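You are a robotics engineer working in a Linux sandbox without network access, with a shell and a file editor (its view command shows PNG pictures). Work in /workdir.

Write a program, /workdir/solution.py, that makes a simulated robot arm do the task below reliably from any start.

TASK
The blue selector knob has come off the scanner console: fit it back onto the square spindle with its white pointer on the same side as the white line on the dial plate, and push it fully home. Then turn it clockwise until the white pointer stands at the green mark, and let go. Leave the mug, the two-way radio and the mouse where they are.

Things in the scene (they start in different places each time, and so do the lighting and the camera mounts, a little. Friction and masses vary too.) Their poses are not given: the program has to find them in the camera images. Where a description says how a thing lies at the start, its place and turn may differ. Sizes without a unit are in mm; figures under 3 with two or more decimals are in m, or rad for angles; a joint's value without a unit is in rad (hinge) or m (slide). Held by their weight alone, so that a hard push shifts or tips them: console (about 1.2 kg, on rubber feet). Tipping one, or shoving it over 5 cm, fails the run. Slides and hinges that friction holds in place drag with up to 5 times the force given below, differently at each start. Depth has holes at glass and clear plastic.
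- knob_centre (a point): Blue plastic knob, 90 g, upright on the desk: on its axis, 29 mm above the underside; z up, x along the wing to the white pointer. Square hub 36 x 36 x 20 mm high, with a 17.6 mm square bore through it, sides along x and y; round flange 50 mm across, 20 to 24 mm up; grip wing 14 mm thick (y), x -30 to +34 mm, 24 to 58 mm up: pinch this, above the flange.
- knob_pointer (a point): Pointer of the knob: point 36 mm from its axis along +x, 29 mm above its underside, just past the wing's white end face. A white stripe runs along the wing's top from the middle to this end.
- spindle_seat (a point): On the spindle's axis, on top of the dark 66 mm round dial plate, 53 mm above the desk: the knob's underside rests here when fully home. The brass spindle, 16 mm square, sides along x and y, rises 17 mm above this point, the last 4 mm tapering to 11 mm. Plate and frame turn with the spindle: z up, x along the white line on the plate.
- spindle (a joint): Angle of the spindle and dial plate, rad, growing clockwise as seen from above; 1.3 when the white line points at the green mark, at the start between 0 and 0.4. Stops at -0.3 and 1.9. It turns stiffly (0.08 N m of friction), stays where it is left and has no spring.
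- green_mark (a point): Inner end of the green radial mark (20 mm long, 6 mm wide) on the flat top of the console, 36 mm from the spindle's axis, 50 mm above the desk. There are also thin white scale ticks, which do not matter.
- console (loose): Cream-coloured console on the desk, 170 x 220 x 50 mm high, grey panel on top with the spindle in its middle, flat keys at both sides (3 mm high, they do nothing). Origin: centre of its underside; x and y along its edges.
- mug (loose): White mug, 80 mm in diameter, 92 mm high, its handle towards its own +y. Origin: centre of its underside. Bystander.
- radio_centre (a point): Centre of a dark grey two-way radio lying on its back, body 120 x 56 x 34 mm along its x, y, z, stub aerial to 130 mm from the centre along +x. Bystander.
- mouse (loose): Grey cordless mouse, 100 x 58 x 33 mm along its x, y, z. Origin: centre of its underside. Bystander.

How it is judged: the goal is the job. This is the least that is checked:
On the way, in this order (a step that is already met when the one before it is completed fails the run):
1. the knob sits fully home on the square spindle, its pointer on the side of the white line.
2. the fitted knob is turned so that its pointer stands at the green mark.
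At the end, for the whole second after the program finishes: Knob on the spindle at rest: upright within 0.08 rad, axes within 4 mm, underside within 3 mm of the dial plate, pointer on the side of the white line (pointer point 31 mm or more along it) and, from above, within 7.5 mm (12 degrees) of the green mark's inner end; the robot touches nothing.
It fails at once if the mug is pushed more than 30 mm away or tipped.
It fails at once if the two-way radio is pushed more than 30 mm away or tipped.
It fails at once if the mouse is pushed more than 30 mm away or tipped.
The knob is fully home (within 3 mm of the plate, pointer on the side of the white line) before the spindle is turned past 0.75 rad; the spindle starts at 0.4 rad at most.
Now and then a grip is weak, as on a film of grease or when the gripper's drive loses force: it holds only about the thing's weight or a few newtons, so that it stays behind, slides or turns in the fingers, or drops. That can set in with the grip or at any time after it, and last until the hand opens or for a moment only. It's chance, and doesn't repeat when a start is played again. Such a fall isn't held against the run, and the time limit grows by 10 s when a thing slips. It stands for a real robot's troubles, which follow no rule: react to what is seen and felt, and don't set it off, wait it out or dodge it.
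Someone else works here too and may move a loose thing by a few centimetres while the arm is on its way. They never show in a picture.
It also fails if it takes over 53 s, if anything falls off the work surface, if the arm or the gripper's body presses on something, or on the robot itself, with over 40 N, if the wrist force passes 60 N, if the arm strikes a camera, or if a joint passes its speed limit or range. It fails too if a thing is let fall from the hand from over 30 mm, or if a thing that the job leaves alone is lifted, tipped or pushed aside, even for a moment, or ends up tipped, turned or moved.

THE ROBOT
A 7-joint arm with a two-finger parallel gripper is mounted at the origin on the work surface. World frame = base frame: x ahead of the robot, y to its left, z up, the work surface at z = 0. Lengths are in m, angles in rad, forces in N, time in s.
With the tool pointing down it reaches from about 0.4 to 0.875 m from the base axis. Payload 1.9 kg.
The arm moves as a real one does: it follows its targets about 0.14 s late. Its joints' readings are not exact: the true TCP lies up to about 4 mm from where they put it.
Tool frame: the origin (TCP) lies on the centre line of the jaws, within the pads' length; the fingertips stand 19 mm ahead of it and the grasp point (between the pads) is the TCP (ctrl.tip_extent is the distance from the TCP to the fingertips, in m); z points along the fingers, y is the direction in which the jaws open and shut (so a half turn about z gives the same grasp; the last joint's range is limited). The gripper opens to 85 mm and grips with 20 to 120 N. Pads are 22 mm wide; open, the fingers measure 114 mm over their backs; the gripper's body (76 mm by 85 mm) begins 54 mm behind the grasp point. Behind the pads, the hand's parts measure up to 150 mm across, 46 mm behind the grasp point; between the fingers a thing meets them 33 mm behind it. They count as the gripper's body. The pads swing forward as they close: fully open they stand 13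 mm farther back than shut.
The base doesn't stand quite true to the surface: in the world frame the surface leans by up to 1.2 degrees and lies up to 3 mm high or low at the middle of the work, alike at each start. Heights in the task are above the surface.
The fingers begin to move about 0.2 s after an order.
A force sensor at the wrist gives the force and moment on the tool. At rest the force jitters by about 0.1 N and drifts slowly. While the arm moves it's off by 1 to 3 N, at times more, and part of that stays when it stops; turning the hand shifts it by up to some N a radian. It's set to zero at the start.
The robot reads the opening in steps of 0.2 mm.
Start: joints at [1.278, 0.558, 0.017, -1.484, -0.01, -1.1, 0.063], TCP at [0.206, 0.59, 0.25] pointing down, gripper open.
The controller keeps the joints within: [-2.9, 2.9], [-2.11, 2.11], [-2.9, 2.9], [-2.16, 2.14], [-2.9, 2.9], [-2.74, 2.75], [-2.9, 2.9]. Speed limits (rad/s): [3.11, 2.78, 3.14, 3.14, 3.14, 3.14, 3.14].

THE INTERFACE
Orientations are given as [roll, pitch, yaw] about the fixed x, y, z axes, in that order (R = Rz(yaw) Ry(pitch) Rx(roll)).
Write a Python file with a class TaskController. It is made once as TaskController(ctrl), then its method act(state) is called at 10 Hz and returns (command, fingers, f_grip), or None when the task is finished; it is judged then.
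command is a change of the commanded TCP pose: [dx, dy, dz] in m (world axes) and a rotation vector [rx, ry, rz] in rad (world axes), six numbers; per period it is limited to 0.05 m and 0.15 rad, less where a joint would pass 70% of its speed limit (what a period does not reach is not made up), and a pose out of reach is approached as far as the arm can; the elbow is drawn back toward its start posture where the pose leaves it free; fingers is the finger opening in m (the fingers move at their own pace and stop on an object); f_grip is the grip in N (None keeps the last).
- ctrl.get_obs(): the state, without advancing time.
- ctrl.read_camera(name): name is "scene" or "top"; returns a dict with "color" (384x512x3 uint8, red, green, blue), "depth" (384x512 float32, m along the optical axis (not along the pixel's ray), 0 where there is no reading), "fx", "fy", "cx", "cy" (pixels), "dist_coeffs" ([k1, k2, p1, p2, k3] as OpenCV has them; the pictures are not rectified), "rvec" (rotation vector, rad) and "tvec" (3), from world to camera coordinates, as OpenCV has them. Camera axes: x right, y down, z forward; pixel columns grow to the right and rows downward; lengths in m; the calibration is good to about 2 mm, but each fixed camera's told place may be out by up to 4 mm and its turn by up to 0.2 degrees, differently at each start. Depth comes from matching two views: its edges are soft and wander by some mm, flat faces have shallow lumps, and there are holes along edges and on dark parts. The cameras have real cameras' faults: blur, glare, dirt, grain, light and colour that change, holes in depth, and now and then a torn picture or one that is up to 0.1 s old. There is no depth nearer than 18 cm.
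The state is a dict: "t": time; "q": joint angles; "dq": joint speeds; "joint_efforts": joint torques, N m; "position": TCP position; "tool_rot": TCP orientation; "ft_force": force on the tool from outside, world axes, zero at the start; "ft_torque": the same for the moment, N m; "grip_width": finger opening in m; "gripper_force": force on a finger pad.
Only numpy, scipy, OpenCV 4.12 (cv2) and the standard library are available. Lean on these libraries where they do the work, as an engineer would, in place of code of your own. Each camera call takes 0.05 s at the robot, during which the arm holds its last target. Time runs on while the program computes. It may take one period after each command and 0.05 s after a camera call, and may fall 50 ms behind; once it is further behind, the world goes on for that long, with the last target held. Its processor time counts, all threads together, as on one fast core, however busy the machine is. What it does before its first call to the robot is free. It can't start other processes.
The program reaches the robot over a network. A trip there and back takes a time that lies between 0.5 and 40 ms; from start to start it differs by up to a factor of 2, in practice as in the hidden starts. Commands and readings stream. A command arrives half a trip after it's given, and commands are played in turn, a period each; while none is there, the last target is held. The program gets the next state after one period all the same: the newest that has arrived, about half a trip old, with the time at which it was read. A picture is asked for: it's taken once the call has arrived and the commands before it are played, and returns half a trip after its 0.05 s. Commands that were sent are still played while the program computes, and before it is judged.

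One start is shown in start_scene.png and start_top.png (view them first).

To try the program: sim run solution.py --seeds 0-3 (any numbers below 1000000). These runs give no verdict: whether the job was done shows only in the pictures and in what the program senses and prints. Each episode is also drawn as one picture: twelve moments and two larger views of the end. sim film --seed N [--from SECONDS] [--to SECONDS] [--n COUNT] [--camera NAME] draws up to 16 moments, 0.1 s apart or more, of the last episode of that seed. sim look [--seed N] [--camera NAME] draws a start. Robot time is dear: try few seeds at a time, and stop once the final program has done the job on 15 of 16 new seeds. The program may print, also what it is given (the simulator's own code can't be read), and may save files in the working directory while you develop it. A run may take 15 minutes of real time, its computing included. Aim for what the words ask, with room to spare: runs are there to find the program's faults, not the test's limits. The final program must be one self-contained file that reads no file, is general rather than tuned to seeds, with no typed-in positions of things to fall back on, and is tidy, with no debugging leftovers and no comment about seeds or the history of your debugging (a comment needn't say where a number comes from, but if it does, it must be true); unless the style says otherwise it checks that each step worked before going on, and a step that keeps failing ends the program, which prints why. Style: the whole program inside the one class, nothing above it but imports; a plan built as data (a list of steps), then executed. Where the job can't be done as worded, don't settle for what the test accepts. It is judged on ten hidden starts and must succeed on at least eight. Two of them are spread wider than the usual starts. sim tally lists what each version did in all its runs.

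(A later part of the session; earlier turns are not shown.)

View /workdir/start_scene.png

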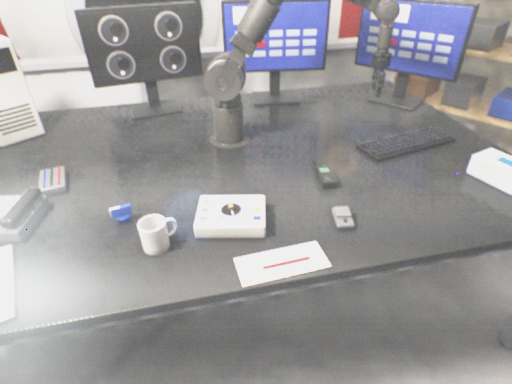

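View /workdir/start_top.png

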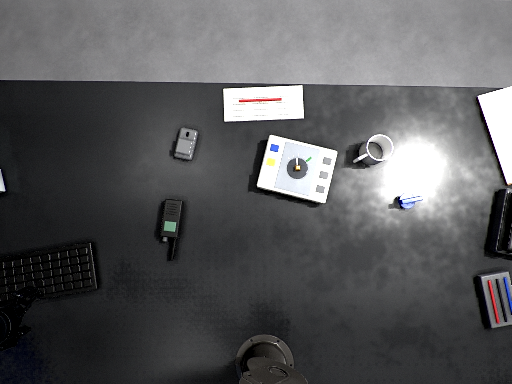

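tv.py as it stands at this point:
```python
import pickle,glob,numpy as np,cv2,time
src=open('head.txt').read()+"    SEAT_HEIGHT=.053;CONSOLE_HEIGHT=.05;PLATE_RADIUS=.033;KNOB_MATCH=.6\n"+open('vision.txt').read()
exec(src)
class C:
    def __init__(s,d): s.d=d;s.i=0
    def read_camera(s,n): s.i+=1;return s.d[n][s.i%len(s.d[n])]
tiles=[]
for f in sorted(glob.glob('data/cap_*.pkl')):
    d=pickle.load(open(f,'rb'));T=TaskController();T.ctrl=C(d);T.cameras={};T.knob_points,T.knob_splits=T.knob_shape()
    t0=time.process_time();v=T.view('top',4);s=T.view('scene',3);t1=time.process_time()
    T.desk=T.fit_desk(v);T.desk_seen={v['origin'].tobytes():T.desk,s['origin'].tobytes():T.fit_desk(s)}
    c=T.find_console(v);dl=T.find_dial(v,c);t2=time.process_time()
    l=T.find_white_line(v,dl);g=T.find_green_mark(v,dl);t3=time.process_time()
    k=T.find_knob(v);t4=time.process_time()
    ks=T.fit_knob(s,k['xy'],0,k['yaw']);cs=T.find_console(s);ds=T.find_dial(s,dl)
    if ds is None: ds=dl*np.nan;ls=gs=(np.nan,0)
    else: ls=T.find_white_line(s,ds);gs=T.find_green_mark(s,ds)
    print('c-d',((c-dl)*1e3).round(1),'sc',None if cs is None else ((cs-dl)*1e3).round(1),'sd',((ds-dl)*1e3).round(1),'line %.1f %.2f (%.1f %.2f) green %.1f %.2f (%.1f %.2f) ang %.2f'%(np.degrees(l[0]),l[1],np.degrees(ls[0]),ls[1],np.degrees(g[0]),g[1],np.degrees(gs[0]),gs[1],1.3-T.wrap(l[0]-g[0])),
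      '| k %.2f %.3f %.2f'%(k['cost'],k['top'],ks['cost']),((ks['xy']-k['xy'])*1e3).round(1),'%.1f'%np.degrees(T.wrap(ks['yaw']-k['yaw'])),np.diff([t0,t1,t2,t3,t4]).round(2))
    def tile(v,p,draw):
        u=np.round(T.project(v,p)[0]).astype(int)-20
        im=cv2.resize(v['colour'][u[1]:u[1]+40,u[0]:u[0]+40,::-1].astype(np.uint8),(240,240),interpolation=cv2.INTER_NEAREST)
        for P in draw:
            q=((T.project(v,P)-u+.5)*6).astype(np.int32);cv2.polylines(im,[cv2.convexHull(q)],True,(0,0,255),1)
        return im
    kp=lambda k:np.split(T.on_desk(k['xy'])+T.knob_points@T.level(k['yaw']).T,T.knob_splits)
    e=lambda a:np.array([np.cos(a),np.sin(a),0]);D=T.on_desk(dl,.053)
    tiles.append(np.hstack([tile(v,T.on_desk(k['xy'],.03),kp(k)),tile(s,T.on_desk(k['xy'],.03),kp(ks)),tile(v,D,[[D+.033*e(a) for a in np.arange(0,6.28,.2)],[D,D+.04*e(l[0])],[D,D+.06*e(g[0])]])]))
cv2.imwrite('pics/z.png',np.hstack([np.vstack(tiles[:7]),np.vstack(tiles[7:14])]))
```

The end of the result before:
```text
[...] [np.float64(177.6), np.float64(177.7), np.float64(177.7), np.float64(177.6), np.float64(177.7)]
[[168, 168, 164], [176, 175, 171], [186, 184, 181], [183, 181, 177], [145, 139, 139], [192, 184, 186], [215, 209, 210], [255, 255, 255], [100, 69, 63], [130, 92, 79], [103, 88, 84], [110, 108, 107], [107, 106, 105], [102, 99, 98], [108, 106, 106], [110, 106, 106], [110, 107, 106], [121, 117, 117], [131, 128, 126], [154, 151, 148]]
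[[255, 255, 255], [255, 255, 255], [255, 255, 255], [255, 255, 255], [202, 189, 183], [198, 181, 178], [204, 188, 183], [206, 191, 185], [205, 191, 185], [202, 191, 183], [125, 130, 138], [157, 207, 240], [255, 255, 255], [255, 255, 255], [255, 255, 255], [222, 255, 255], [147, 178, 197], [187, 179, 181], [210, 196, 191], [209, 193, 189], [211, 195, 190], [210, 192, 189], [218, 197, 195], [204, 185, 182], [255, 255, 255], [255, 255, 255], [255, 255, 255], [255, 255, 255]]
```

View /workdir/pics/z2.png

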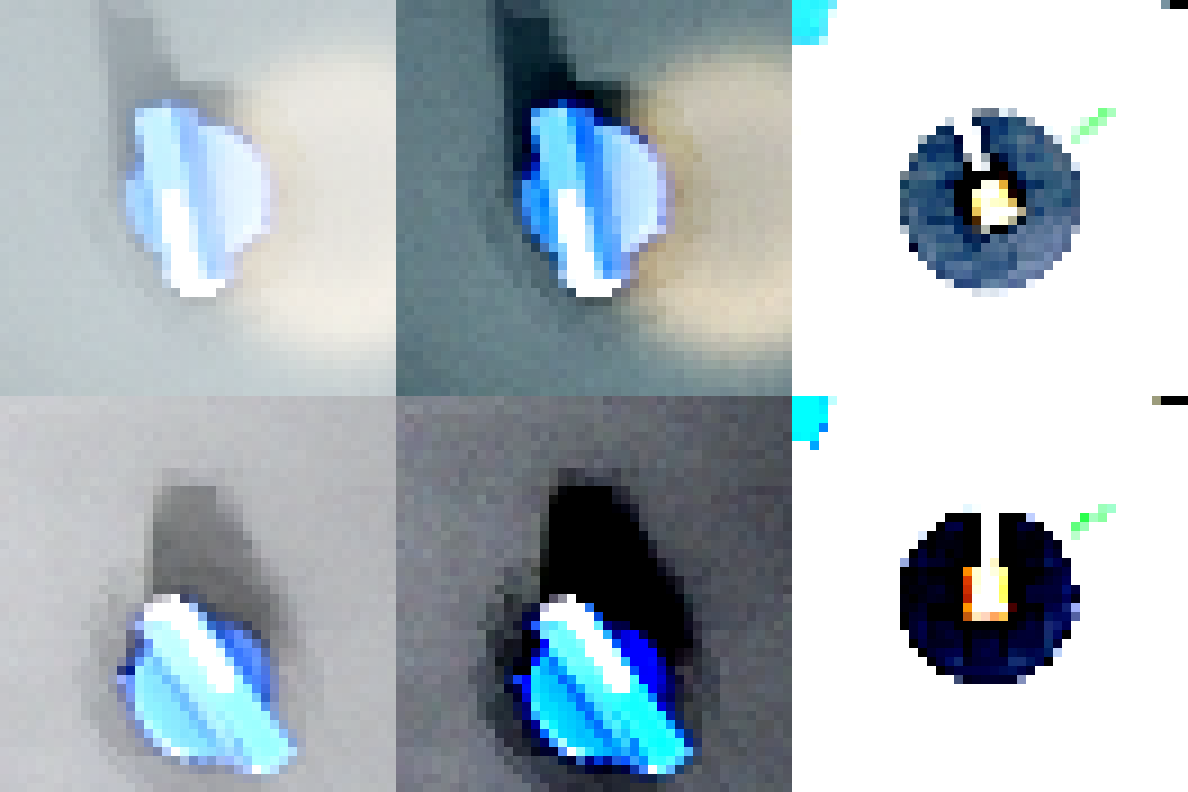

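```bash
cd /workdir; python3 - <<'E'
s=open('vision.txt').read()
s=s.replace("return (blue - red) / (blue + 40)","return (blue - red) / (np.minimum(blue, 255 - red) + 50)")
s=s.replace("if light - dark < 8:","if light - dark < 4:").replace("abs(fit.x[2] - 33) < 3 and np.mean(np.abs(fit.fun) > 0.45) < 0.12","abs(fit.x[2] - 32) < 3 and np.mean(np.abs(fit.fun) > 0.45) < 0.25")
open('vision.txt','w').write(s)
E
sed -i "s/;cs=T.find_console(s);ds=T.find_dial(s,dl)/;cs=None;ds=T.find_dial(s,dl)/" tv.py; OMP_NUM_THREADS=1 python3 tv.py
```

View /workdir/pics/z.png

```text
c-d [-1.2 -2.5] sc None sd [2.4 1.6] line 9.5 0.94 (15.0 0.49) green 309.0 0.90 (309.0 0.62) ang 0.24 | k 0.12 0.050 0.10 [0.9 4.4] 3.7 [0.08 0.03 0.01 0.04]
c-d [-0.8 -0.5] sc None sd [5.9 0.3] line 38.5 0.91 (45.0 0.42) green 325.5 0.95 (324.5 0.84) ang 0.03 | k 0.10 0.049 0.15 [ 1.  -0.6] -0.5 [0.07 0.02 0.   0.06]
c-d [ 3.3 -0.7] sc None sd [-7.3 -0.5] line 2.0 0.88 (3.5 0.53) green 306.5 0.95 (304.0 0.64) ang 0.33 | k 0.10 0.049 0.13 [-10.1  -1.1] 3.9 [0.07 0.03 0.01 0.03]
c-d [0.  1.9] sc None sd [-3.1  0.2] line 45.5 0.95 (24.0 0.15) green 339.0 0.90 (334.0 0.41) ang 0.14 | k 0.11 0.043 0.08 [ 7.7 -7.2] -2.5 [0.07 0.02 0.01 0.06]
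c-d [ 1. -3.] sc None sd [ 4.1 -0.7] line 9.5 0.90 (251.5 0.18) green 308.0 0.98 (306.0 0.70) ang 0.23 | k 0.10 0.049 0.32 [-0.9 -1.7] 2.9 [0.07 0.03 0.01 0.04]
c-d [-0.3 -1. ] sc None sd [-9.1 -0. ] line 28.0 0.88 (163.0 0.48) green 315.5 0.99 (312.5 0.64) ang 0.03 | k 0.18 0.047 0.13 [-12.2   0.9] 0.6 [0.08 0.02 0.   0.03]
c-d [-0.7 -0.7] sc None sd [nan nan] line 37.0 0.83 (nan 0.00) green 333.5 0.92 (nan 0.00) ang 0.19 | k 0.11 0.048 0.18 [-18.5   6.8] -9.3 [0.07 0.02 0.   0.03]
c-d [ 3.  -0.5] sc None sd [-9.  3.] line 29.5 0.93 (37.0 0.55) green 328.0 0.93 (326.0 0.82) ang 0.23 | k 0.10 0.051 0.17 [-10.7   1.3] 2.7 [0.07 0.02 0.   0.09]
c-d [ 0.9 -0.7] sc None sd [ 9.7 -3.7] line 18.5 0.28 (21.5 0.61) green 309.5 0.33 (302.5 0.69) ang 0.10 | k 0.28 0.050 0.06 [-0.4 -5.9] -2.6 [0.06 0.02 0.01 0.03]
c-d [1.1 0.1] sc None sd [5.9 3.4] line 359.5 0.69 (264.5 0.16) green 309.0 0.84 (302.0 0.52) ang 0.42 | k 0.12 0.047 0.16 [-4.1  3.1] 1.0 [0.07 0.02 0.01 0.03]
c-d [ 2.8 -1.8] sc None sd [27.6 -3.5] line 28.0 0.89 (172.0 0.46) green 323.5 0.96 (319.5 0.67) ang 0.17 | k 0.10 0.047 0.08 [22.  -2.2] -1.4 [0.07 0.02 0.01 0.06]
c-d [-1.8 -0.8] sc None sd [-1.1 -6.1] line 16.0 0.98 (20.5 0.53) green 317.0 0.96 (315.5 0.80) ang 0.27 | k 0.14 0.054 0.22 [-3.1 -6.8] 0.5 [0.07 0.02 0.01 0.03]
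c-d [ 0.2 -0.8] sc None sd [12.2 -3.9] line 27.5 0.80 (36.5 0.55) green 334.5 0.96 (333.0 0.84) ang 0.37 | k 0.17 0.044 0.09 [ 8.2 -3. ] -0.2 [0.07 0.02 0.01 0.03]
c-d [1.1 3.8] sc None sd [-15.4  -0.1] line 20.5 0.90 (166.5 0.50) green 321.5 0.96 (320.5 0.76) ang 0.27 | k 0.13 0.048 0.08 [-23.6   2. ] -2.6 [0.08 0.02 0.   0.03]
```

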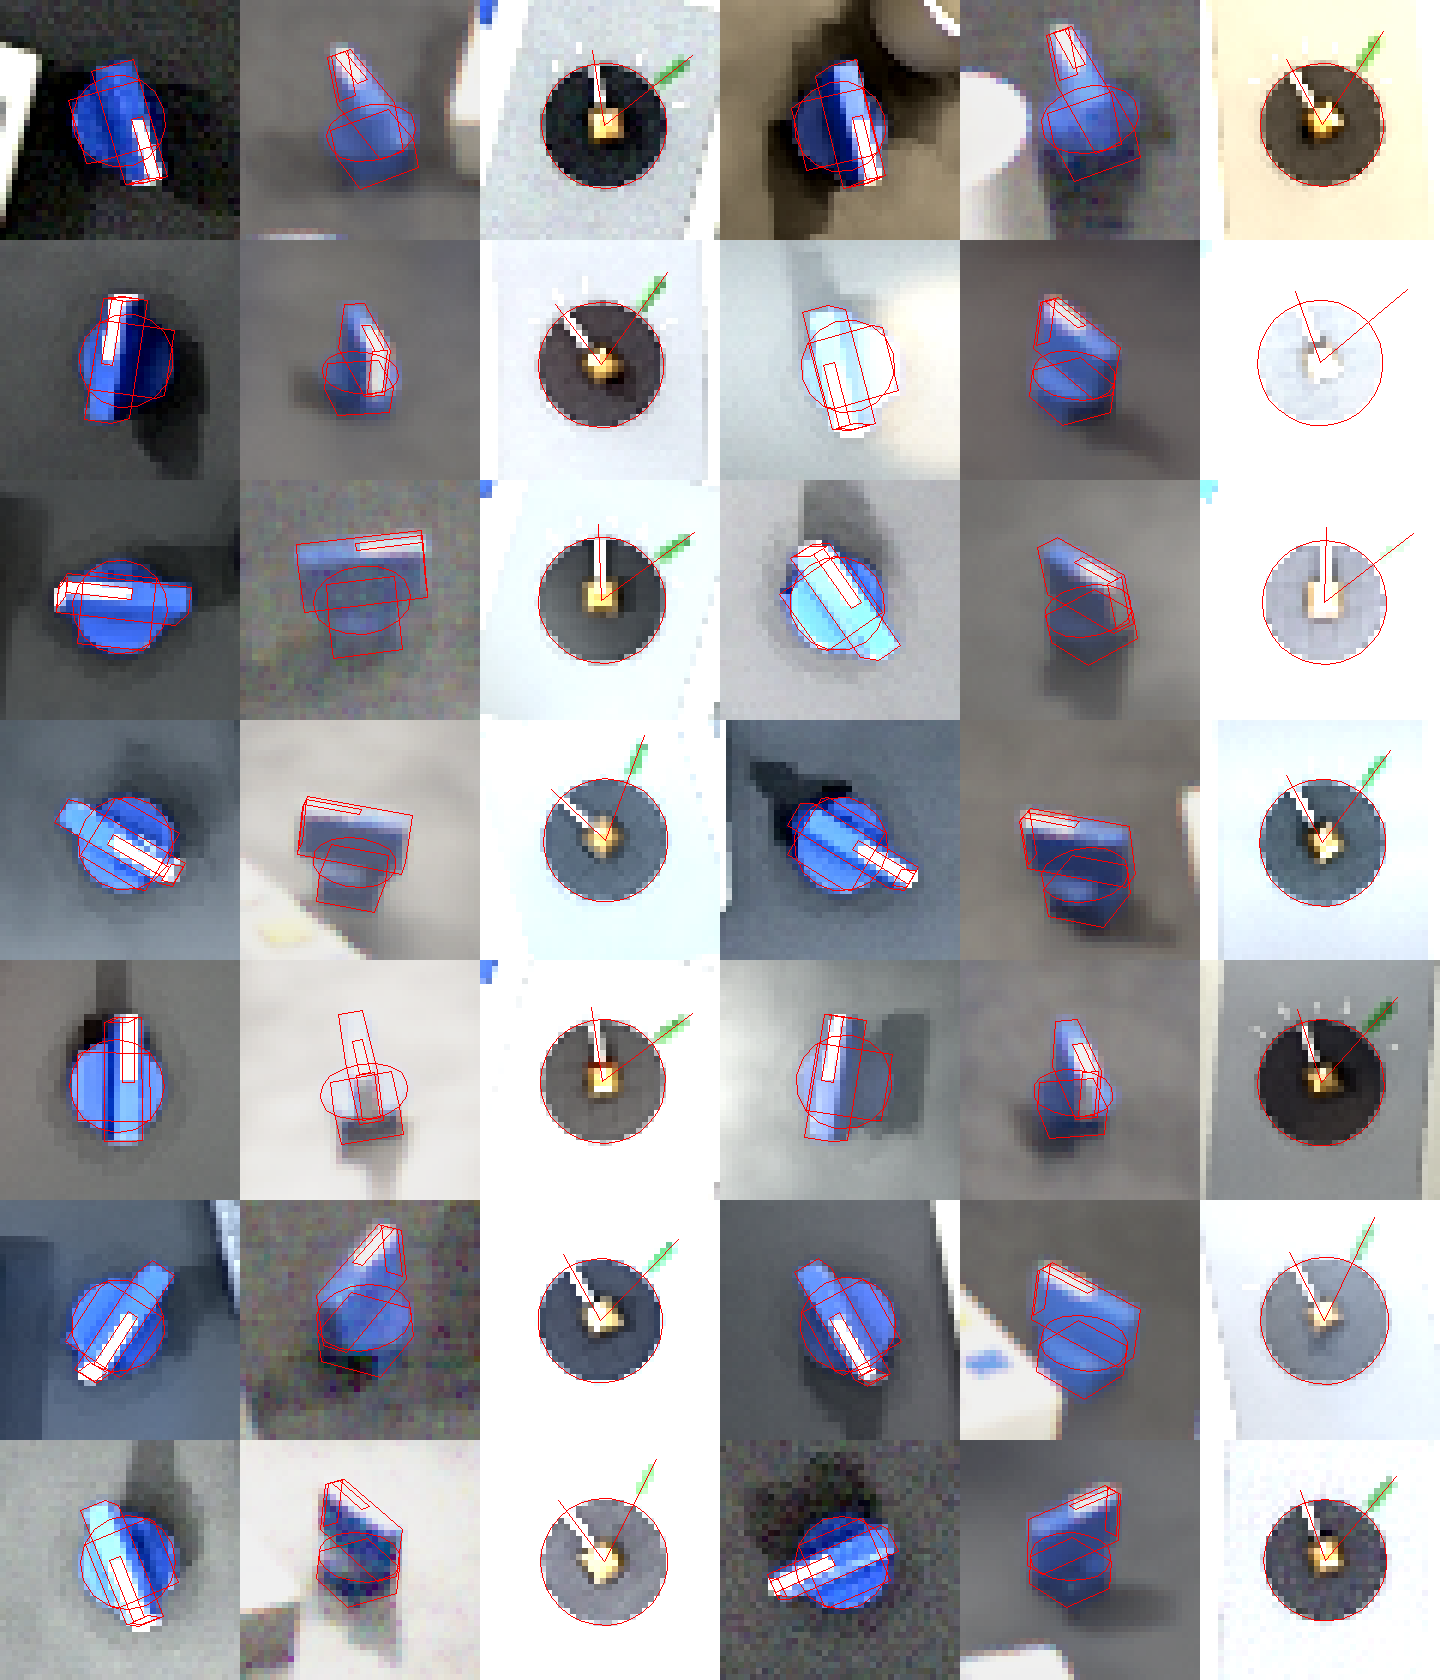

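```bash
cd /workdir; python3 - <<'E'
s=open('vision.txt').read()
s=s.replace('''        trim = 1 if frames > 2 else 0
        view["colour"] = colour[trim:frames - trim].mean(axis=0, dtype=np.float32)
''','''        view["colour"] = colour[{1: np.s_[:], 2: np.s_[:], 3: np.s_[1:2]}.get(frames, np.s_[1:3])].mean(axis=0, dtype=np.float32)
''')
open('vision.txt','w').write(s)
E
cat > exp.txt <<'E'
    SEAT_HEIGHT=.053;CONSOLE_HEIGHT=.05;PLATE_RADIUS=.033;KNOB_MATCH=.6
    def __init__(s,ctrl):
        s.ctrl=ctrl;s.cameras={};s.knob_points,s.knob_splits=s.knob_shape();s.g=s.run();s.log=[];s.pics={};s.tag='';s.w=.036;s.f=80
    def act(s,st):
        s.st=st
        c=next(s.g,None)
        s.log.append((s.tag,st,s.goal.copy(),s.yaw))
        if c is None:
            import pickle,time
            f='data/exp_%d.pkl'%int(time.time()*1000);print(f);pickle.dump((s.log,s.pics),open(f,'wb'))
        return c
    def send(s,p,yaw):
        R=s.level(yaw)@np.diag([1,-1,-1.])
        c=np.r_[p-s.goal,Rotation.from_matrix(R@s.R.T).as_rotvec()];s.goal=np.array(p);s.R=R;s.yaw=yaw
        return c,s.w,s.f
    def wait(s,n):
        for _ in range(n): yield s.send(s.goal,s.yaw)
    def move(s,p,yaw,v=.45):
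        pol=lambda p,y:np.array([np.hypot(p[0],p[1]),np.arctan2(p[1],p[0]),p[2],y])
        a,b=pol(s.goal,s.yaw),pol(p,yaw);d=b-a
        L=np.linalg.norm([d[0],d[1]*max(a[0],b[0]),d[2]])
        n=int(np.ceil(10*max(1.57*L/v,1.57*abs(d[3])/1.4,1.57*abs(d[3]-d[1])/1.8,np.sqrt(L*4.9/1.2),.2)))
        for i in range(1,n+1):
            x=a+d*(1-np.cos(np.pi*i/n))/2
            yield s.send(np.array([x[0]*np.cos(x[1]),x[0]*np.sin(x[1]),x[2]]),x[3])
    def snap(s,k):
        s.pics[k]={n:[s.ctrl.read_camera(n) for _ in range(2)] for n in('top','scene')}
    def touch(s,zmin,F,v=.001):
        f0=s.st['ft_force'][2]
        while s.goal[2]>zmin and s.st['ft_force'][2]-f0<F: yield s.send(s.goal-[0,0,v],s.yaw)
    def run(s):
        s.goal=s.st['position'].copy();s.R=Rotation.from_euler('xyz',s.st['tool_rot']).as_matrix();s.yaw=s.st['tool_rot'][2]
        v=s.view('top',4);s.desk=s.fit_desk(v);s.desk_seen={v['origin'].tobytes():s.desk}
        d=s.find_dial(v,s.find_console(v));l=s.wrap(s.find_white_line(v,d)[0]);g=s.wrap(s.find_green_mark(v,d)[0]);k=s.find_knob(v)
        print(s.desk,d,l,g,k);s.pics['info']=(s.desk,d,l,g,k)
        b=np.arctan2(k['xy'][1],k['xy'][0]);y=b+s.wrap(k['yaw']-b)
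        s.tag='go';yield from s.move(s.on_desk(k['xy'],.17),y);yield from s.wait(3);s.snap('h17')
        yield from s.move(s.on_desk(k['xy'],.095),y);yield from s.wait(3);s.snap('h9')
        s.tag='down';yield from s.move(s.on_desk(k['xy'],.053),y,.08);s.w=.02;yield from s.wait(7)
        s.tag='flange';yield from s.touch(s.on_desk(k['xy'],.033)[2],3);yield from s.wait(4)
        z=s.st['position'][2];print('flange',z-s.on_desk(k['xy'])[2])
        s.tag='close';yield s.send(s.goal+[0,0,.002],y);s.w=0;yield from s.wait(8)
        s.tag='lift';yield from s.move(s.goal+[0,0,.11],y,.2);yield from s.wait(4);s.snap('lift')
        h=z-s.on_desk(k['xy'])[2]
        s.tag='carry';yield from s.move(s.on_desk(d,h+.11),l);yield from s.wait(3);s.snap('over')
        for o in ([.008,0],[0,.008],[-.008,0],[0,-.008],[0,0]):
            o=s.level(l)[:2,:2]@o
            s.tag='shift';yield from s.move(s.on_desk(d+o,h+.076),l,.1);yield from s.wait(4)
            s.tag='touch';yield from s.touch(s.on_desk(d,h+.05)[2],4);s.tag='hold';yield from s.wait(5)
            s.tag='up';yield from s.move(s.on_desk(d+o,h+.076),l,.1)
        s.snap('end')
E
cat head.txt exp.txt vision.txt > exp.py; sim run exp.py --seeds 1-2
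```

```text
seed 1: stopped at 9.42 s: the force at the wrist passed 60 N (9.42 s, 0.07 s of it while the program computed)
  peaks (forces smoothed over 0.04 s; joint_speed as a share of its limit): {'wrist_N': 61.19, 'joint_speed': 0.29}
  printed:
    [ 3.84955474e-05 -4.20845812e-03  1.44339847e-03] [0.61720665 0.12713611] 0.7941248096574198 -0.3665191429188095 {'xy': array([0.49645655, 0.29234407]), 'yaw': np.float64(-2.11786681719275), 'height': 0.0, 'cost': np.float64(0.10804260530730939), 'top': np.float64(0.043514192895788915)}
seed 2: stopped at 10.05 s: the force at the wrist passed 60 N (10.05 s)
  peaks (forces smoothed over 0.04 s; joint_speed as a share of its limit): {'wrist_N': 60.23, 'joint_speed': 0.21}; upsets: ['knob was moved 19 mm at 4.2 s']
  printed:
    [ 0.00368874 -0.00809582  0.00020567] [ 0.48106597 -0.09455543] 0.1658062789394612 -0.8901179185171078 {'xy': array([ 0.50405023, -0.26885511]), 'yaw': np.float64(-2.8458836037777697), 'height': 0.0, 'cost': np.float64(0.12015597657969793), 'top': np.float64(0.05074750491417945)}
seed 1 drawn, picture: /workdir/pics/film_16_1.png
seed 2 drawn, picture: /workdir/pics/film_16_2.png
2 run
```

View /workdir/pics/film_16_1.png

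```bash
cd /workdir; ls data
```

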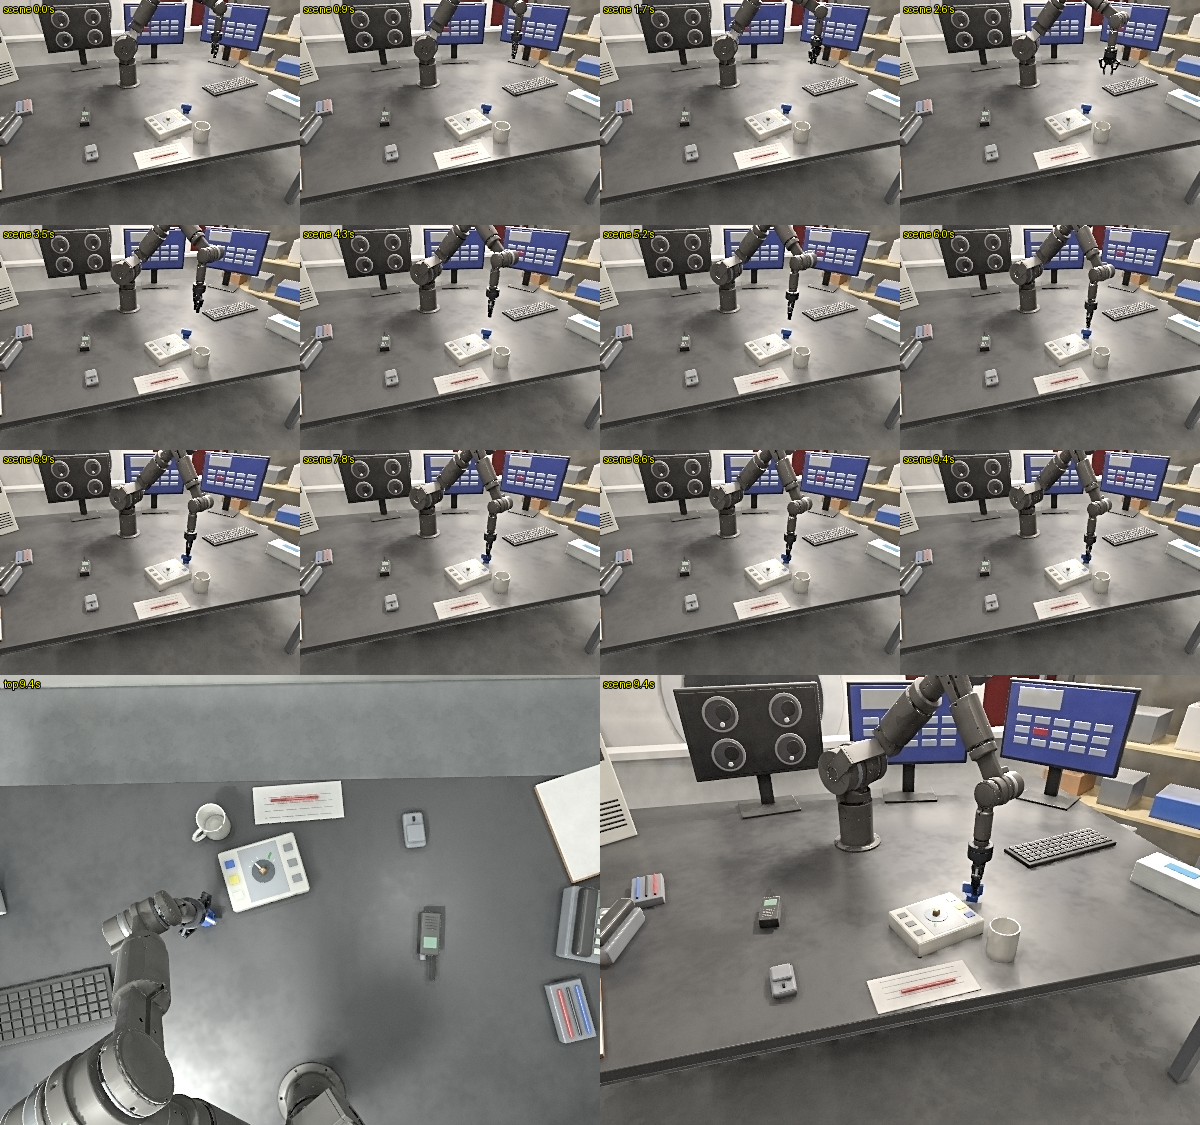

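```text
cap_1799221168326.pkl
cap_1799221168626.pkl
cap_1799221169052.pkl
cap_1799221169579.pkl
cap_1799221174631.pkl
cap_1799221175316.pkl
cap_1799221366501.pkl
cap_1799221366777.pkl
cap_1799221366886.pkl
cap_1799221367573.pkl
cap_1799221371659.pkl
cap_1799221371917.pkl
cap_1799221371923.pkl
cap_1799221373114.pkl
```

```bash
cd /workdir; python3 - <<'E'
s=open('exp.txt').read()
s=s.replace("        if c is None:","        if s.tag not in('go',''): print('%.2f %s'%(st['t'],s.tag),((st['position']-s.goal)*1e3).round(2),'z%.2f'%(st['position'][2]*1e3),st['ft_force'].round(1),st['ft_torque'].round(3),'%.1f %.0f'%(st['grip_width']*1e3,st['gripper_force']))\n        if c is None:")
s=s.replace("def touch(s,zmin,F,v=.001)","def touch(s,zmin,F,v=.0004)").replace("s.st['ft_force'][2]-f0<F","abs(s.st['ft_force'][2]-f0)<F")
s=s.replace(".053),y,.08)",".049),y,.08)").replace("h+.076","h+.074").replace("[-.008,0],[0,-.008],","")
open('exp.txt','w').write(s)
E
cat head.txt exp.txt vision.txt > exp.py; sim run exp.py --seeds 1
```

```text
seed 1: ran (26.55 s, 0.07 s of it while the program computed)
  peaks (forces smoothed over 0.04 s; joint_speed as a share of its limit): {'wrist_N': 38.0, 'joint_speed': 0.43}
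  printed:
    [ 3.84955474e-05 -4.20845812e-03  1.44339847e-03] [0.61720665 0.12713611] 0.7941248096574198 -0.3665191429188095 {'xy': array([0.49645655, 0.29234407]), 'yaw': np.float64(-2.11786681719275), 'height': 0.0, 'cost': np.float64(0.10804260530730939), 'top': np.float64(0.043514192895788915)}
    5.75 down [ 0.06 -0.03  1.62] z95.73 [-0.4  1.6  0. ] [ 0.012  0.005 -0.026] 36.0 0
    6.19 down [0.19 0.07 5.06] z95.89 [-0.5  1.   0. ] [-0.006  0.007 -0.013] 36.0 0
    6.29 down [0.21 0.23 9.65] z95.40 [-0.7  1.1 -0. ] [ 0.011  0.006 -0.024] 36.0 0
    6.39 down [ 0.22  0.55 14.32] z93.66 [-1.   1.3  0.1] [ 0.006  0.016 -0.019] 36.0 0
    6.49 down [ 0.71  0.93 19.21] z91.45 [-0.1  0.7 -0.4] [ 0.006  0.009 -0.011] 36.0 0
    6.59 down [ 1.35  1.27 22.58] z87.71 [-0.5  1.1  0.4] [ 0.012  0.001 -0.013] 36.0 0
    6.69 down [ 1.09  1.01 21.55] z80.26 [-1.2  0.2  1.1] [ 0.003 -0.    -0.019] 36.0 0
    6.79 down [ 0.49  0.55 17.96] z71.58 [-0.9  1.1 -0.9] [ 0.01   0.01  -0.017] 36.0 0
    6.89 down [ 0.15  0.26 13.5 ] z63.86 [-0.3  0.5 -0.5] [ 0.011  0.008 -0.02 ] 36.0 0
    6.99 down [0.04 0.15 8.52] z57.75 [-0.2  1.  -0.1] [ 0.011  0.006 -0.006] 36.0 0
    7.09 down [0.01 0.13 4.18] z53.42 [-0.6  1.1 -0.3] [ 0.004  0.002 -0.008] 36.0 0
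    7.19 down [0.   0.15 1.79] z51.03 [-0.8  1.2 -0.3] [ 0.008  0.006 -0.013] 36.0 0
    7.29 down [0.02 0.13 0.79] z50.02 [-0.6  0.6  0. ] [ 0.011  0.003 -0.016] 36.0 0
    7.39 down [-0.18 -0.03 -0.07] z49.16 [-0.7  0.6  0. ] [ 0.011  0.003 -0.012] 27.7 0
    7.49 down [-0.43 -0.25 -0.88] z48.35 [-0.6  1.   0.4] [ 0.014  0.006 -0.019] 20.1 0
    7.59 down [-0.74 -0.44 -1.63] z47.60 [-0.7  1.  -0.2] [ 0.01   0.011 -0.019] 19.9 0
    7.69 down [-0.6  -0.31 -1.2 ] z48.03 [-0.6  0.8  0. ] [ 0.009  0.001 -0.027] 19.9 0
    7.79 flange [-0.2  -0.02  0.24] z49.07 [-0.6  0.8  0.6] [ 0.009  0.005 -0.014] 19.9 0
    7.89 flange [0.05 0.18 1.33] z49.76 [-0.3  1.   0.1] [ 0.009  0.008 -0.011] 19.9 0
    7.99 flange [0.14 0.26 1.82] z49.85 [-0.2  0.9  0.4] [ 0.007  0.006 -0.013] 19.9 0
    8.09 flange [0.13 0.26 1.89] z49.52 [-0.4  1.   0.3] [ 0.009  0.004 -0.018] 19.9 0
    8.19 flange [0.12 0.25 1.87] z49.11 [-0.3  1.3  0.2] [ 0.009  0.012 -0.011] 19.9 0
    8.29 flange [0.13 0.25 1.89] z48.72 [-0.6  1.1  0.5] [ 0.008  0.008 -0.017] 19.9 0
    8.39 flange [0.14 0.26 1.93] z48.36 [-0.4  0.9  0.4] [ 0.008  0.009 -0.017] 19.9 0
    8.49 flange [0.15 0.27 1.95] z47.99 [-0.3  1.1  0.1] [ 0.013  0.011 -0.02 ] 19.9 0
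    8.59 flange [0.15 0.27 1.97] z47.60 [-0.5  1.1  0.1] [ 0.009  0.008 -0.013] 19.9 0
    8.69 flange [0.15 0.27 1.97] z47.20 [-0.6  1.   0.1] [ 0.013  0.013 -0.021] 19.9 0
    8.79 flange [0.16 0.27 1.97] z46.80 [-0.4  1.2  0.1] [ 0.013  0.009 -0.018] 19.9 0
    8.89 flange [0.16 0.28 1.97] z46.40 [-0.7  0.9  0.2] [ 0.009  0.012 -0.021] 19.9 0
    8.99 flange [0.15 0.28 1.97] z46.00 [-0.6  1.2  0.1] [ 0.01   0.016 -0.019] 19.9 0
    9.09 flange [0.16 0.28 1.97] z45.61 [-0.5  1.  -0. ] [ 0.008  0.004 -0.011] 19.9 0
    9.19 flange [0.16 0.28 1.97] z45.21 [-0.4  0.9  0.4] [ 0.007  0.003 -0.024] 19.9 0
    9.29 flange [0.16 0.28 1.98] z44.81 [-0.5  1.4  0.2] [ 0.01   0.002 -0.018] 19.9 0
    9.39 flange [0.16 0.28 1.98] z44.41 [-0.7  1.1 -0. ] [ 0.008  0.011 -0.02 ] 19.9 0
    9.49 flange [0.17 0.29 2.  ] z44.03 [-0.5  1.1 -0. ] [ 0.011  0.004 -0.014] 19.9 0
    9.59 flange [0.18 0.29 2.04] z43.68 [-0.5  1.2  0.3] [ 0.007  0.008 -0.024] 19.9 0
    9.69 flange [0.2  0.31 2.1 ] z43.33 [-0.2  1.2  0.3] [ 0.015  0.014 -0.02 ] 19.9 0
    9.79 flange [0.23 0.33 2.17] z43.01 [-0.6  1.   0.5] [ 0.002  0.002 -0.019] 19.9 0
    9.89 flange [0.26 0.36 2.26] z42.70 [-0.5  1.   0.3] [ 0.004  0.011 -0.023] 19.9 0
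    9.99 flange [0.3  0.39 2.37] z42.40 [-0.8  1.  -0. ] [ 0.011  0.002 -0.02 ] 19.9 0
    10.09 flange [0.34 0.42 2.48] z42.11 [-0.4  1.   0.1] [ 0.007  0.003 -0.015] 19.9 0
    10.19 flange [0.38 0.44 2.63] z41.87 [-0.9  1.1  2.9] [-0.023  0.112 -0.02 ] 19.9 1
    10.29 flange [0.41 0.44 2.55] z41.78 [-3.   0.8 12.8] [-0.05   0.561 -0.028] 19.9 6
    10.39 flange [0.44 0.44 2.49] z41.72 [-5.4  0.6 22.3] [-0.094  0.988 -0.03 ] 20.1 11
    10.49 flange [0.46 0.44 2.43] z41.66 [-7.5  0.4 31.1] [-0.141  1.409 -0.03 ] 20.1 15
    10.59 flange [0.49 0.45 2.38] z41.62 [-9.5  0.2 39.1] [-0.19   1.798 -0.034] 20.1 19
    flange 0.04142919274082968
    10.69 close [0.46 0.45 0.43] z41.66 [-6.8  0.6 31.4] [-0.101  1.265 -0.027] 20.1 16
    10.79 close [0.46 0.44 0.43] z41.66 [-6.7  0.7 31. ] [-0.096  1.267 -0.031] 20.1 15
    10.89 close [0.41 0.44 0.55] z41.79 [-2.4  0.9 11.3] [-0.069  0.447 -0.022] 20.1 6
    10.99 close [0.39 0.43 0.58] z41.82 [-0.5  1.5  6.8] [ 0.069  0.096 -0.02 ] 20.1 3
    11.09 close [0.91 0.2  0.88] z42.12 [-2.   0.3  8.8] [-0.093  0.4   -0.008] 13.0 80
    11.19 close [0.91 0.27 0.89] z42.13 [-0.7 -1.2  7.9] [-0.451  0.143  0.019] 13.0 80
    11.29 close [1.03 0.32 0.87] z42.10 [-3.3 -1.  13.9] [-0.348  0.677 -0.024] 13.0 81
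    11.39 close [0.99 0.3  0.89] z42.12 [0.9 0.7 7.7] [-0.028 -0.091 -0.023] 13.0 81
    11.49 close [0.98 0.29 0.89] z42.12 [1.1 1.  8.3] [ 0.025 -0.156 -0.025] 13.0 80
    11.59 lift [ 0.99  0.29 -2.43] z42.12 [0.9 0.9 8.5] [ 0.026 -0.137 -0.036] 13.0 80
    11.69 lift [  0.97   0.29 -11.97] z42.13 [1.3 1.  5.1] [ 0.029 -0.237 -0.019] 13.0 80
    11.79 lift [  0.59   0.52 -25.97] z42.76 [-0.5  0.9 -1.6] [ 0.004  0.029 -0.009] 13.0 79
    11.89 lift [ -0.41  -0.15 -38.77] z47.91 [-0.5  1.7 -0.7] [ 0.011 -0.01  -0.016] 13.0 79
    11.99 lift [ -2.36  -1.17 -46.98] z58.80 [ 0.4  0.1 -1.7] [ 0.029 -0.009 -0.013] 13.0 79
    12.09 lift [ -4.54  -2.27 -49.66] z74.07 [ 0.1  0.9 -2.7] [-0.013  0.036 -0.02 ] 13.0 79
    12.19 lift [ -4.11  -1.65 -45.91] z92.45 [-1.3  1.9  0.1] [ 0.011 -0.009 -0.024] 13.0 79
    12.29 lift [ -3.77  -1.17 -36.96] z110.95 [ 0.   0.8 -0.4] [ 0.005  0.004 -0.015] 13.0 79
    12.39 lift [ -3.52  -0.9  -23.64] z127.59 [ 0.2  0.4 -0.4] [ 0.008 -0.003 -0.01 ] 13.0 79
    12.49 lift [ -2.19  -0.88 -10.33] z140.90 [-1.3  1.1  0.4] [ 0.022 -0.    -0.021] 13.0 79
    12.59 lift [-0.29 -1.37 -2.41] z148.82 [ 0.1  1.7 -0.1] [ 0.007 -0.009 -0.026] 13.0 79
    12.69 lift [-0.17 -0.85 -0.17] z151.07 [-0.7  1.4 -0.2] [ 0.019  0.007 -0.021] 13.0 79
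    12.79 lift [-0.33 -0.47  0.13] z151.37 [-0.8  1.2 -0.7] [ 0.008  0.008 -0.018] 13.0 79
    12.89 carry [-0.5  -0.05  0.31] z151.55 [-0.4  1.2 -0.9] [ 0.017  0.006 -0.023] 13.0 79
    13.34 carry [-1.04  0.82  0.52] z151.76 [-0.4  1.2 -0.8] [ 0.019  0.005 -0.017] 13.0 79
    13.44 carry [-2.4   2.21  0.89] z152.15 [-0.9  0.8 -1. ] [ 0.023  0.006 -0.025] 13.0 79
    13.54 carry [-4.28  4.7   1.52] z152.79 [-0.7  1.1 -0.7] [ 0.022  0.012 -0.015] 13.0 79
    13.64 carry [-6.21  7.97  1.61] z152.91 [-0.4  1.3 -1.4] [ 0.038  0.019 -0.012] 13.0 79
    13.74 carry [-7.16  9.81  1.74] z153.06 [-0.   0.8 -0.5] [ 0.02   0.012 -0.019] 13.0 79
    13.84 carry [-7.81 11.4   2.06] z153.42 [-0.3  1.1 -1.8] [ 0.02   0.012 -0.019] 13.0 79
    13.94 carry [-8.4  13.31  2.46] z153.84 [-0.8  1.4 -1. ] [ 0.023  0.013 -0.021] 13.0 79
    14.04 carry [-8.79 15.3   2.88] z154.31 [-0.4  0.4 -0.2] [ 0.021  0.013 -0.017] 13.0 79
    14.14 carry [-9.31 17.03  3.31] z154.78 [-0.4  1.3 -0.5] [ 0.019  0.017 -0.019] 13.0 79
    14.24 carry [-9.45 18.79  3.75] z155.27 [-0.9  0.6  0.5] [ 0.014  0.015 -0.01 ] 13.0 79
    14.34 carry [-9.46 20.42  4.19] z155.76 [-1.3  0.8 -0. ] [ 0.017  0.026 -0.017] 13.0 79
    14.44 carry [-9.33 21.89  4.62] z156.23 [-1.2  1.7 -1.8] [ 0.011  0.019 -0.011] 13.0 79
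    14.54 carry [-9.96 22.71  4.47] z156.14 [-0.9  1.5 -1.1] [ 0.011  0.032 -0.017] 13.0 79
    14.64 carry [-10.34  23.44   4.36] z156.08 [-0.6  1.1 -0.1] [ 0.017  0.024 -0.005] 13.0 79
    14.74 carry [-10.36  24.11   4.38] z156.15 [-0.8  0.2 -0.5] [ 0.008  0.023 -0.007] 13.0 79
    14.84 carry [-10.24  24.6    4.38] z156.20 [-0.6  1.2 -0.1] [ 0.018  0.027 -0.003] 13.0 79
    14.94 carry [-9.97 24.91  4.42] z156.30 [-1.4 -0.5 -1.7] [ 0.005  0.025 -0.011] 13.0 79
    15.04 carry [-9.49 25.04  4.72] z156.65 [-0.7  0.2 -0.9] [ 0.008  0.027 -0.015] 13.0 79
    15.14 carry [-8.9  24.93  5.21] z157.19 [-0.7 -0.3 -0.6] [ 0.006  0.02  -0.004] 13.0 79
    15.24 carry [-8.32 24.54  5.82] z157.86 [-0.5  0.1 -1.5] [0.003 0.025 0.002] 13.0 79
    15.34 carry [-7.76 23.88  6.54] z158.62 [-0.6 -0.6 -1.8] [0.001 0.021 0.003] 13.0 79
    15.44 carry [-7.26 22.95  7.32] z159.45 [-0.6 -0.4 -0.1] [-0.001  0.015  0.004] 13.0 79
    15.54 carry [-6.94 21.75  7.7 ] z159.87 [-1.2  0.3 -0.8] [-0.002  0.026  0.001] 13.0 79
    15.64 carry [-6.94 20.3   7.12] z159.33 [-1.2 -0.2 -1.6] [-0.01   0.023  0.002] 13.0 79
    15.74 carry [-7.08 18.61  6.34] z158.58 [-0.6  1.3 -2. ] [-0.002  0.026 -0.003] 13.0 79
    15.84 carry [-7.34 16.73  5.53] z157.80 [-0.6 -0.6 -1.3] [-0.005  0.021  0.004] 13.0 79
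    15.94 carry [-7.12 14.83  5.03] z157.33 [ 0.8 -0.6 -0.9] [-0.008  0.019 -0.003] 13.0 79
    16.04 carry [-5.66 13.06  5.22] z157.54 [-0.2 -0.3 -1.8] [-0.005  0.006  0.   ] 13.0 79
    16.14 carry [-4.53 11.08  5.24] z157.58 [-1.  -0.3 -1.3] [-0.009  0.021  0.001] 13.0 79
    16.24 carry [-3.4   8.99  5.25] z157.61 [-0.2  1.1 -1.3] [-0.026  0.012  0.006] 13.0 79
    16.34 carry [-2.13  7.78  5.39] z157.75 [-0.5 -0.3 -0.7] [-0.023  0.009 -0.005] 13.0 79
    16.44 carry [-0.62  7.86  5.72] z158.08 [-0.4  1.  -0.7] [0.056 0.031 0.009] 13.0 79
    16.54 carry [1.48 4.43 6.06] z158.42 [-0.7  0.1 -1.1] [0.013 0.024 0.01 ] 13.0 79
    16.64 carry [2.14 0.18 5.53] z157.89 [ 0.2 -0.3 -0.5] [-0.021  0.013  0.004] 13.0 79
    16.74 carry [ 1.48 -1.55  3.83] z156.19 [-0.1  0.3 -0.6] [-0.024  0.012  0.006] 13.0 79
    16.84 shift [ 0.16 -1.63  4.73] z154.67 [ 0.1  0.2 -1.2] [0.002 0.011 0.012] 13.0 79
    17.28 shift [-1.47 -1.1  10.04] z153.39 [-0.   0.  -0.6] [-0.01   0.01   0.004] 13.0 79
    17.38 shift [-2.35 -2.41 18.07] z152.42 [-0.3 -0.  -1.2] [-0.006  0.016 -0.001] 13.0 79
    17.48 shift [-2.79 -3.45 23.17] z148.51 [ 0.4  0.  -0.7] [-0.012  0.017  0.008] 13.0 79
    17.58 shift [-2.81 -3.24 22.2 ] z140.95 [-0.1  0.3 -0.8] [-0.004  0.018 -0.001] 13.0 79
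    17.68 shift [-2.24 -2.02 15.24] z131.58 [-0.7  0.2 -0.7] [-0.008  0.016  0.002] 13.0 79
    17.78 shift [-1.43 -0.7   6.86] z123.20 [ 0.   0.4 -1.1] [ 0.005 -0.002  0.001] 13.0 79
    17.88 shift [-0.86  0.05  1.83] z118.17 [ 0.5  0.3 -0.9] [ 0.002 -0.     0.005] 13.0 79
    17.98 shift [-0.34  0.3   0.58] z116.92 [-0.4  0.1 -1.2] [-0.005  0.011  0.006] 13.0 79
    18.08 shift [0.16 0.32 1.13] z117.47 [-0.   0.1 -0.9] [-0.006  0.015  0.005] 13.0 79
    18.18 touch [0.41 0.28 2.07] z118.01 [-0.1 -0.1 -0.5] [-0.006  0.003 -0.001] 13.0 79
    18.28 touch [0.35 0.25 2.24] z117.78 [ 0.  -0.  -0.5] [-0.008  0.013  0.008] 13.0 79
    18.38 touch [0.24 0.24 2.12] z117.25 [-0.1 -0.  -0.6] [ 0.003  0.011 -0.005] 13.0 79
    18.48 touch [0.18 0.25 2.  ] z116.73 [-0.4 -0.1 -0.7] [-0.     0.018  0.006] 13.0 79
    18.58 touch [0.15 0.26 1.95] z116.29 [-0.3 -0.  -0.9] [-0.001  0.015  0.004] 13.0 79
    18.68 touch [0.15 0.27 1.96] z115.89 [ 0.  -0.2 -0.7] [-0.004  0.011 -0.002] 13.0 79
    18.78 touch [0.15 0.28 1.97] z115.50 [-0.3  0.  -0.8] [-0.007  0.012  0.001] 13.0 79
    18.88 touch [0.15 0.28 1.97] z115.11 [-0.  -0.3 -0.7] [-0.007  0.011  0.001] 13.0 79
    18.98 touch [0.15 0.28 1.97] z114.71 [-0.1 -0.2 -0.8] [-0.005  0.009 -0.003] 13.0 79
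    19.08 touch [0.15 0.28 1.97] z114.30 [ 0.  -0.4 -0.9] [-0.004  0.018 -0.006] 13.0 79
    19.18 touch [0.15 0.28 1.97] z113.91 [-0.3 -0.4 -0.8] [-0.     0.006 -0.004] 13.0 79
    19.28 touch [0.19 0.29 2.05] z113.59 [-0.4 -0.   2.4] [ 0.011  0.129 -0.014] 13.0 80
    19.38 hold [0.26 0.31 1.94] z113.48 [-1.3  0.   5.7] [-0.002  0.341 -0.018] 13.0 80
    19.48 hold [0.31 0.33 1.82] z113.36 [-2.2 -0.   9.2] [-0.01   0.524 -0.028] 13.0 81
    19.58 hold [0.33 0.34 1.78] z113.32 [-2.5  0.1 10.2] [-0.017  0.599 -0.038] 13.0 81
    19.68 hold [0.34 0.35 1.78] z113.32 [-2.8  0.1 10.2] [-0.023  0.623 -0.033] 13.0 81
    19.78 hold [0.35 0.36 1.78] z113.32 [-2.9  0.  10.5] [-0.022  0.662 -0.035] 13.0 81
    19.88 up [ 0.36  0.37 -0.62] z113.32 [-3.   0.1 10.6] [-0.033  0.698 -0.04 ] 13.0 81
    19.98 up [ 0.38  0.38 -3.01] z113.33 [-3.6 -0.1  9.9] [-0.07   0.743 -0.032] 13.0 81
    20.08 shift [ 3.5   0.42 -2.63] z113.71 [-0.6 -0.4 -0.3] [-0.039  0.054 -0.01 ] 13.0 80
    20.18 shift [ 9.63  0.82 -2.03] z114.30 [ 0.1 -0.1 -0.7] [ 0.    -0.006 -0.004] 13.0 80
    20.28 shift [11.35  0.88 -1.94] z114.40 [-0.3 -0.  -1.4] [-0.005  0.022 -0.002] 13.0 80
    20.38 shift [ 9.99  1.18 -0.12] z116.22 [ 1.5  0.  -0.5] [ 0.012 -0.064 -0.01 ] 13.0 80
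    20.48 shift [4.94 0.89 0.97] z117.31 [-0.1 -0.1 -1.4] [-0.     0.036 -0.001] 13.0 80
    20.58 shift [2.14 0.76 1.76] z118.10 [-0.3 -0.5 -0.6] [-0.001  0.024 -0.006] 13.0 80
    20.68 shift [1.29 0.67 1.7 ] z118.04 [-0.1 -0.4 -0.5] [-0.001  0.007 -0.002] 13.0 80
    20.78 touch [0.9  0.48 2.13] z118.06 [-0.1 -0.5 -0.5] [-0.007  0.006 -0.01 ] 13.0 80
    20.88 touch [0.54 0.32 2.6 ] z118.14 [-0.3 -0.5 -0.8] [-0.001  0.011  0.001] 13.0 80
    20.98 touch [0.26 0.23 3.08] z118.21 [-0.1 -0.2 -0.7] [-0.004  0.01   0.005] 13.0 80
    21.08 touch [0.05 0.19 3.55] z118.29 [-0.1 -0.3 -0.8] [-0.005  0.01  -0.   ] 13.0 80
    21.18 touch [-0.14  0.15  3.97] z118.31 [ 0.1 -0.3 -0.8] [-0.01   0.008 -0.006] 13.0 80
    21.28 touch [-0.65  0.04  3.25] z117.19 [ 0.2  0.1 -1.2] [-0.003  0.015  0.004] 13.0 80
    21.38 touch [-1.29 -0.1   2.06] z115.60 [-0.2 -0.3 -0.9] [-0.004  0.006 -0.   ] 13.0 80
    21.48 touch [-1.79 -0.23  1.26] z114.40 [-0.2  0.2 -1. ] [-0.001  0.006  0.008] 13.0 80
    21.58 touch [-2.12 -0.32  0.91] z113.65 [0.4 0.6 2.8] [ 0.045 -0.065  0.009] 13.0 80
    21.68 hold [-2.04 -0.28  0.84] z113.57 [-2.   0.2  6.6] [-0.088  0.396 -0.021] 13.0 81
    21.78 hold [-1.98 -0.29  0.76] z113.50 [-2.6  0.8 10.6] [-0.015  0.508 -0.026] 13.0 81
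    21.88 hold [-1.95 -0.28  0.74] z113.48 [-3.3  0.8 12. ] [-0.045  0.653 -0.034] 13.0 82
    21.98 hold [-1.95 -0.27  0.74] z113.48 [-3.6  0.7 12. ] [-0.049  0.682 -0.038] 13.0 82
    22.08 hold [-1.94 -0.27  0.74] z113.48 [-3.8  0.7 12.3] [-0.063  0.737 -0.043] 13.0 82
    22.18 up [-1.9  -0.27 -1.06] z113.48 [-3.7  0.7 12.3] [-0.076  0.723 -0.041] 13.0 82
    22.28 up [-1.83 -0.28 -2.84] z113.50 [-3.   0.3 11. ] [-0.092  0.616 -0.034] 13.0 82
    22.38 shift [-4.53  2.5  -2.68] z113.67 [-0.8 -0.4  2.3] [-0.113  0.163 -0.007] 13.0 80
    22.48 shift [-6.51  5.67 -2.12] z114.24 [-0.2 -0.2 -0.7] [0.008 0.027 0.   ] 13.0 80
    22.58 shift [-4.68  5.63 -0.41] z115.95 [ 0.4  0.5 -0.4] [-0.014  0.022  0.002] 13.0 80
    22.68 shift [-2.15  5.76  1.15] z117.51 [ 0.3  0.  -0.2] [0.016 0.009 0.008] 13.0 80
    22.78 shift [-0.73  4.31  1.03] z117.39 [ 0.2  0.2 -0.6] [-0.006  0.001 -0.003] 13.0 80
    22.88 shift [-0.4   2.61  0.73] z117.09 [ 0.1  0.4 -0.7] [-0.009  0.012  0.   ] 13.0 80
    22.98 touch [-0.13  1.55  1.22] z117.18 [ 0.1  0.2 -0.4] [-0.005  0.004  0.002] 13.0 80
    23.08 touch [0.06 0.94 1.75] z117.31 [-0.2  0.8 -0.8] [0.005 0.012 0.011] 13.0 80
    23.18 touch [0.16 0.37 2.02] z117.18 [-0.   0.3 -0.7] [-0.005  0.006  0.008] 13.0 80
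    23.28 touch [ 0.1  -0.24  2.02] z116.78 [-0.2  0.4 -0.5] [-0.006  0.007  0.009] 13.0 80
    23.38 touch [ 0.01 -0.85  1.96] z116.32 [-0.1  0.2 -0.6] [ 0.     0.011 -0.   ] 13.0 80
    23.48 touch [-0.07 -1.43  1.94] z115.90 [-0.   0.1 -0.7] [-0.008  0.004 -0.002] 13.0 80
    23.58 touch [-0.16 -1.99  1.96] z115.52 [-0.4  0.4 -0.8] [-0.001  0.008  0.011] 13.0 80
    23.68 touch [-0.25 -2.53  1.97] z115.13 [ 0.   0.4 -1. ] [-0.005  0.01   0.011] 13.0 80
    23.78 touch [-0.   -2.39  1.97] z114.73 [ 0.3 -0.1 -0.7] [-0.011  0.001 -0.005] 13.0 80
    23.88 touch [ 0.06 -1.35  1.98] z114.34 [ 0.   0.3 -1. ] [ 0.001  0.01  -0.004] 13.0 80
    23.98 touch [ 0.05 -0.49  1.97] z113.93 [ 0.2  0.6 -0.8] [-0.004  0.013  0.005] 13.0 80
    24.08 touch [ 0.08 -0.24  2.15] z113.71 [-1.  -0.5  3.5] [-0.177  0.211 -0.   ] 13.0 80
    24.18 hold [ 0.12 -0.21  2.07] z113.63 [-2.3 -0.8  8. ] [-0.275  0.473 -0.02 ] 13.0 81
    24.28 hold [ 0.15 -0.21  2.01] z113.57 [-3.2 -0.7 11.5] [-0.28   0.684 -0.02 ] 13.0 81
    24.38 hold [ 0.17 -0.2   1.99] z113.55 [-3.6 -0.6 12.3] [-0.293  0.762 -0.023] 13.0 81
    24.48 hold [ 0.16 -0.2   1.99] z113.55 [-3.6 -0.6 12.4] [-0.3    0.777 -0.021] 13.0 81
    24.58 hold [ 0.17 -0.2   1.99] z113.55 [-3.7 -0.7 12.5] [-0.3    0.801 -0.029] 13.0 81
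    24.68 up [ 0.17 -0.19 -0.41] z113.55 [-3.9 -0.7 12.8] [-0.307  0.832 -0.033] 13.0 81
    24.78 up [ 0.18 -0.19 -2.8 ] z113.56 [-4.1 -0.7 11.7] [-0.322  0.876 -0.027] 13.0 81
    24.88 up [ 0.45 -0.08 -2.66] z113.70 [-1.3 -1.   4.4] [-0.255  0.282 -0.009] 13.0 81
    data/exp_1799221587310.pkl
seed 1 drawn, picture: /workdir/pics/film_17_1.png
1 run
```

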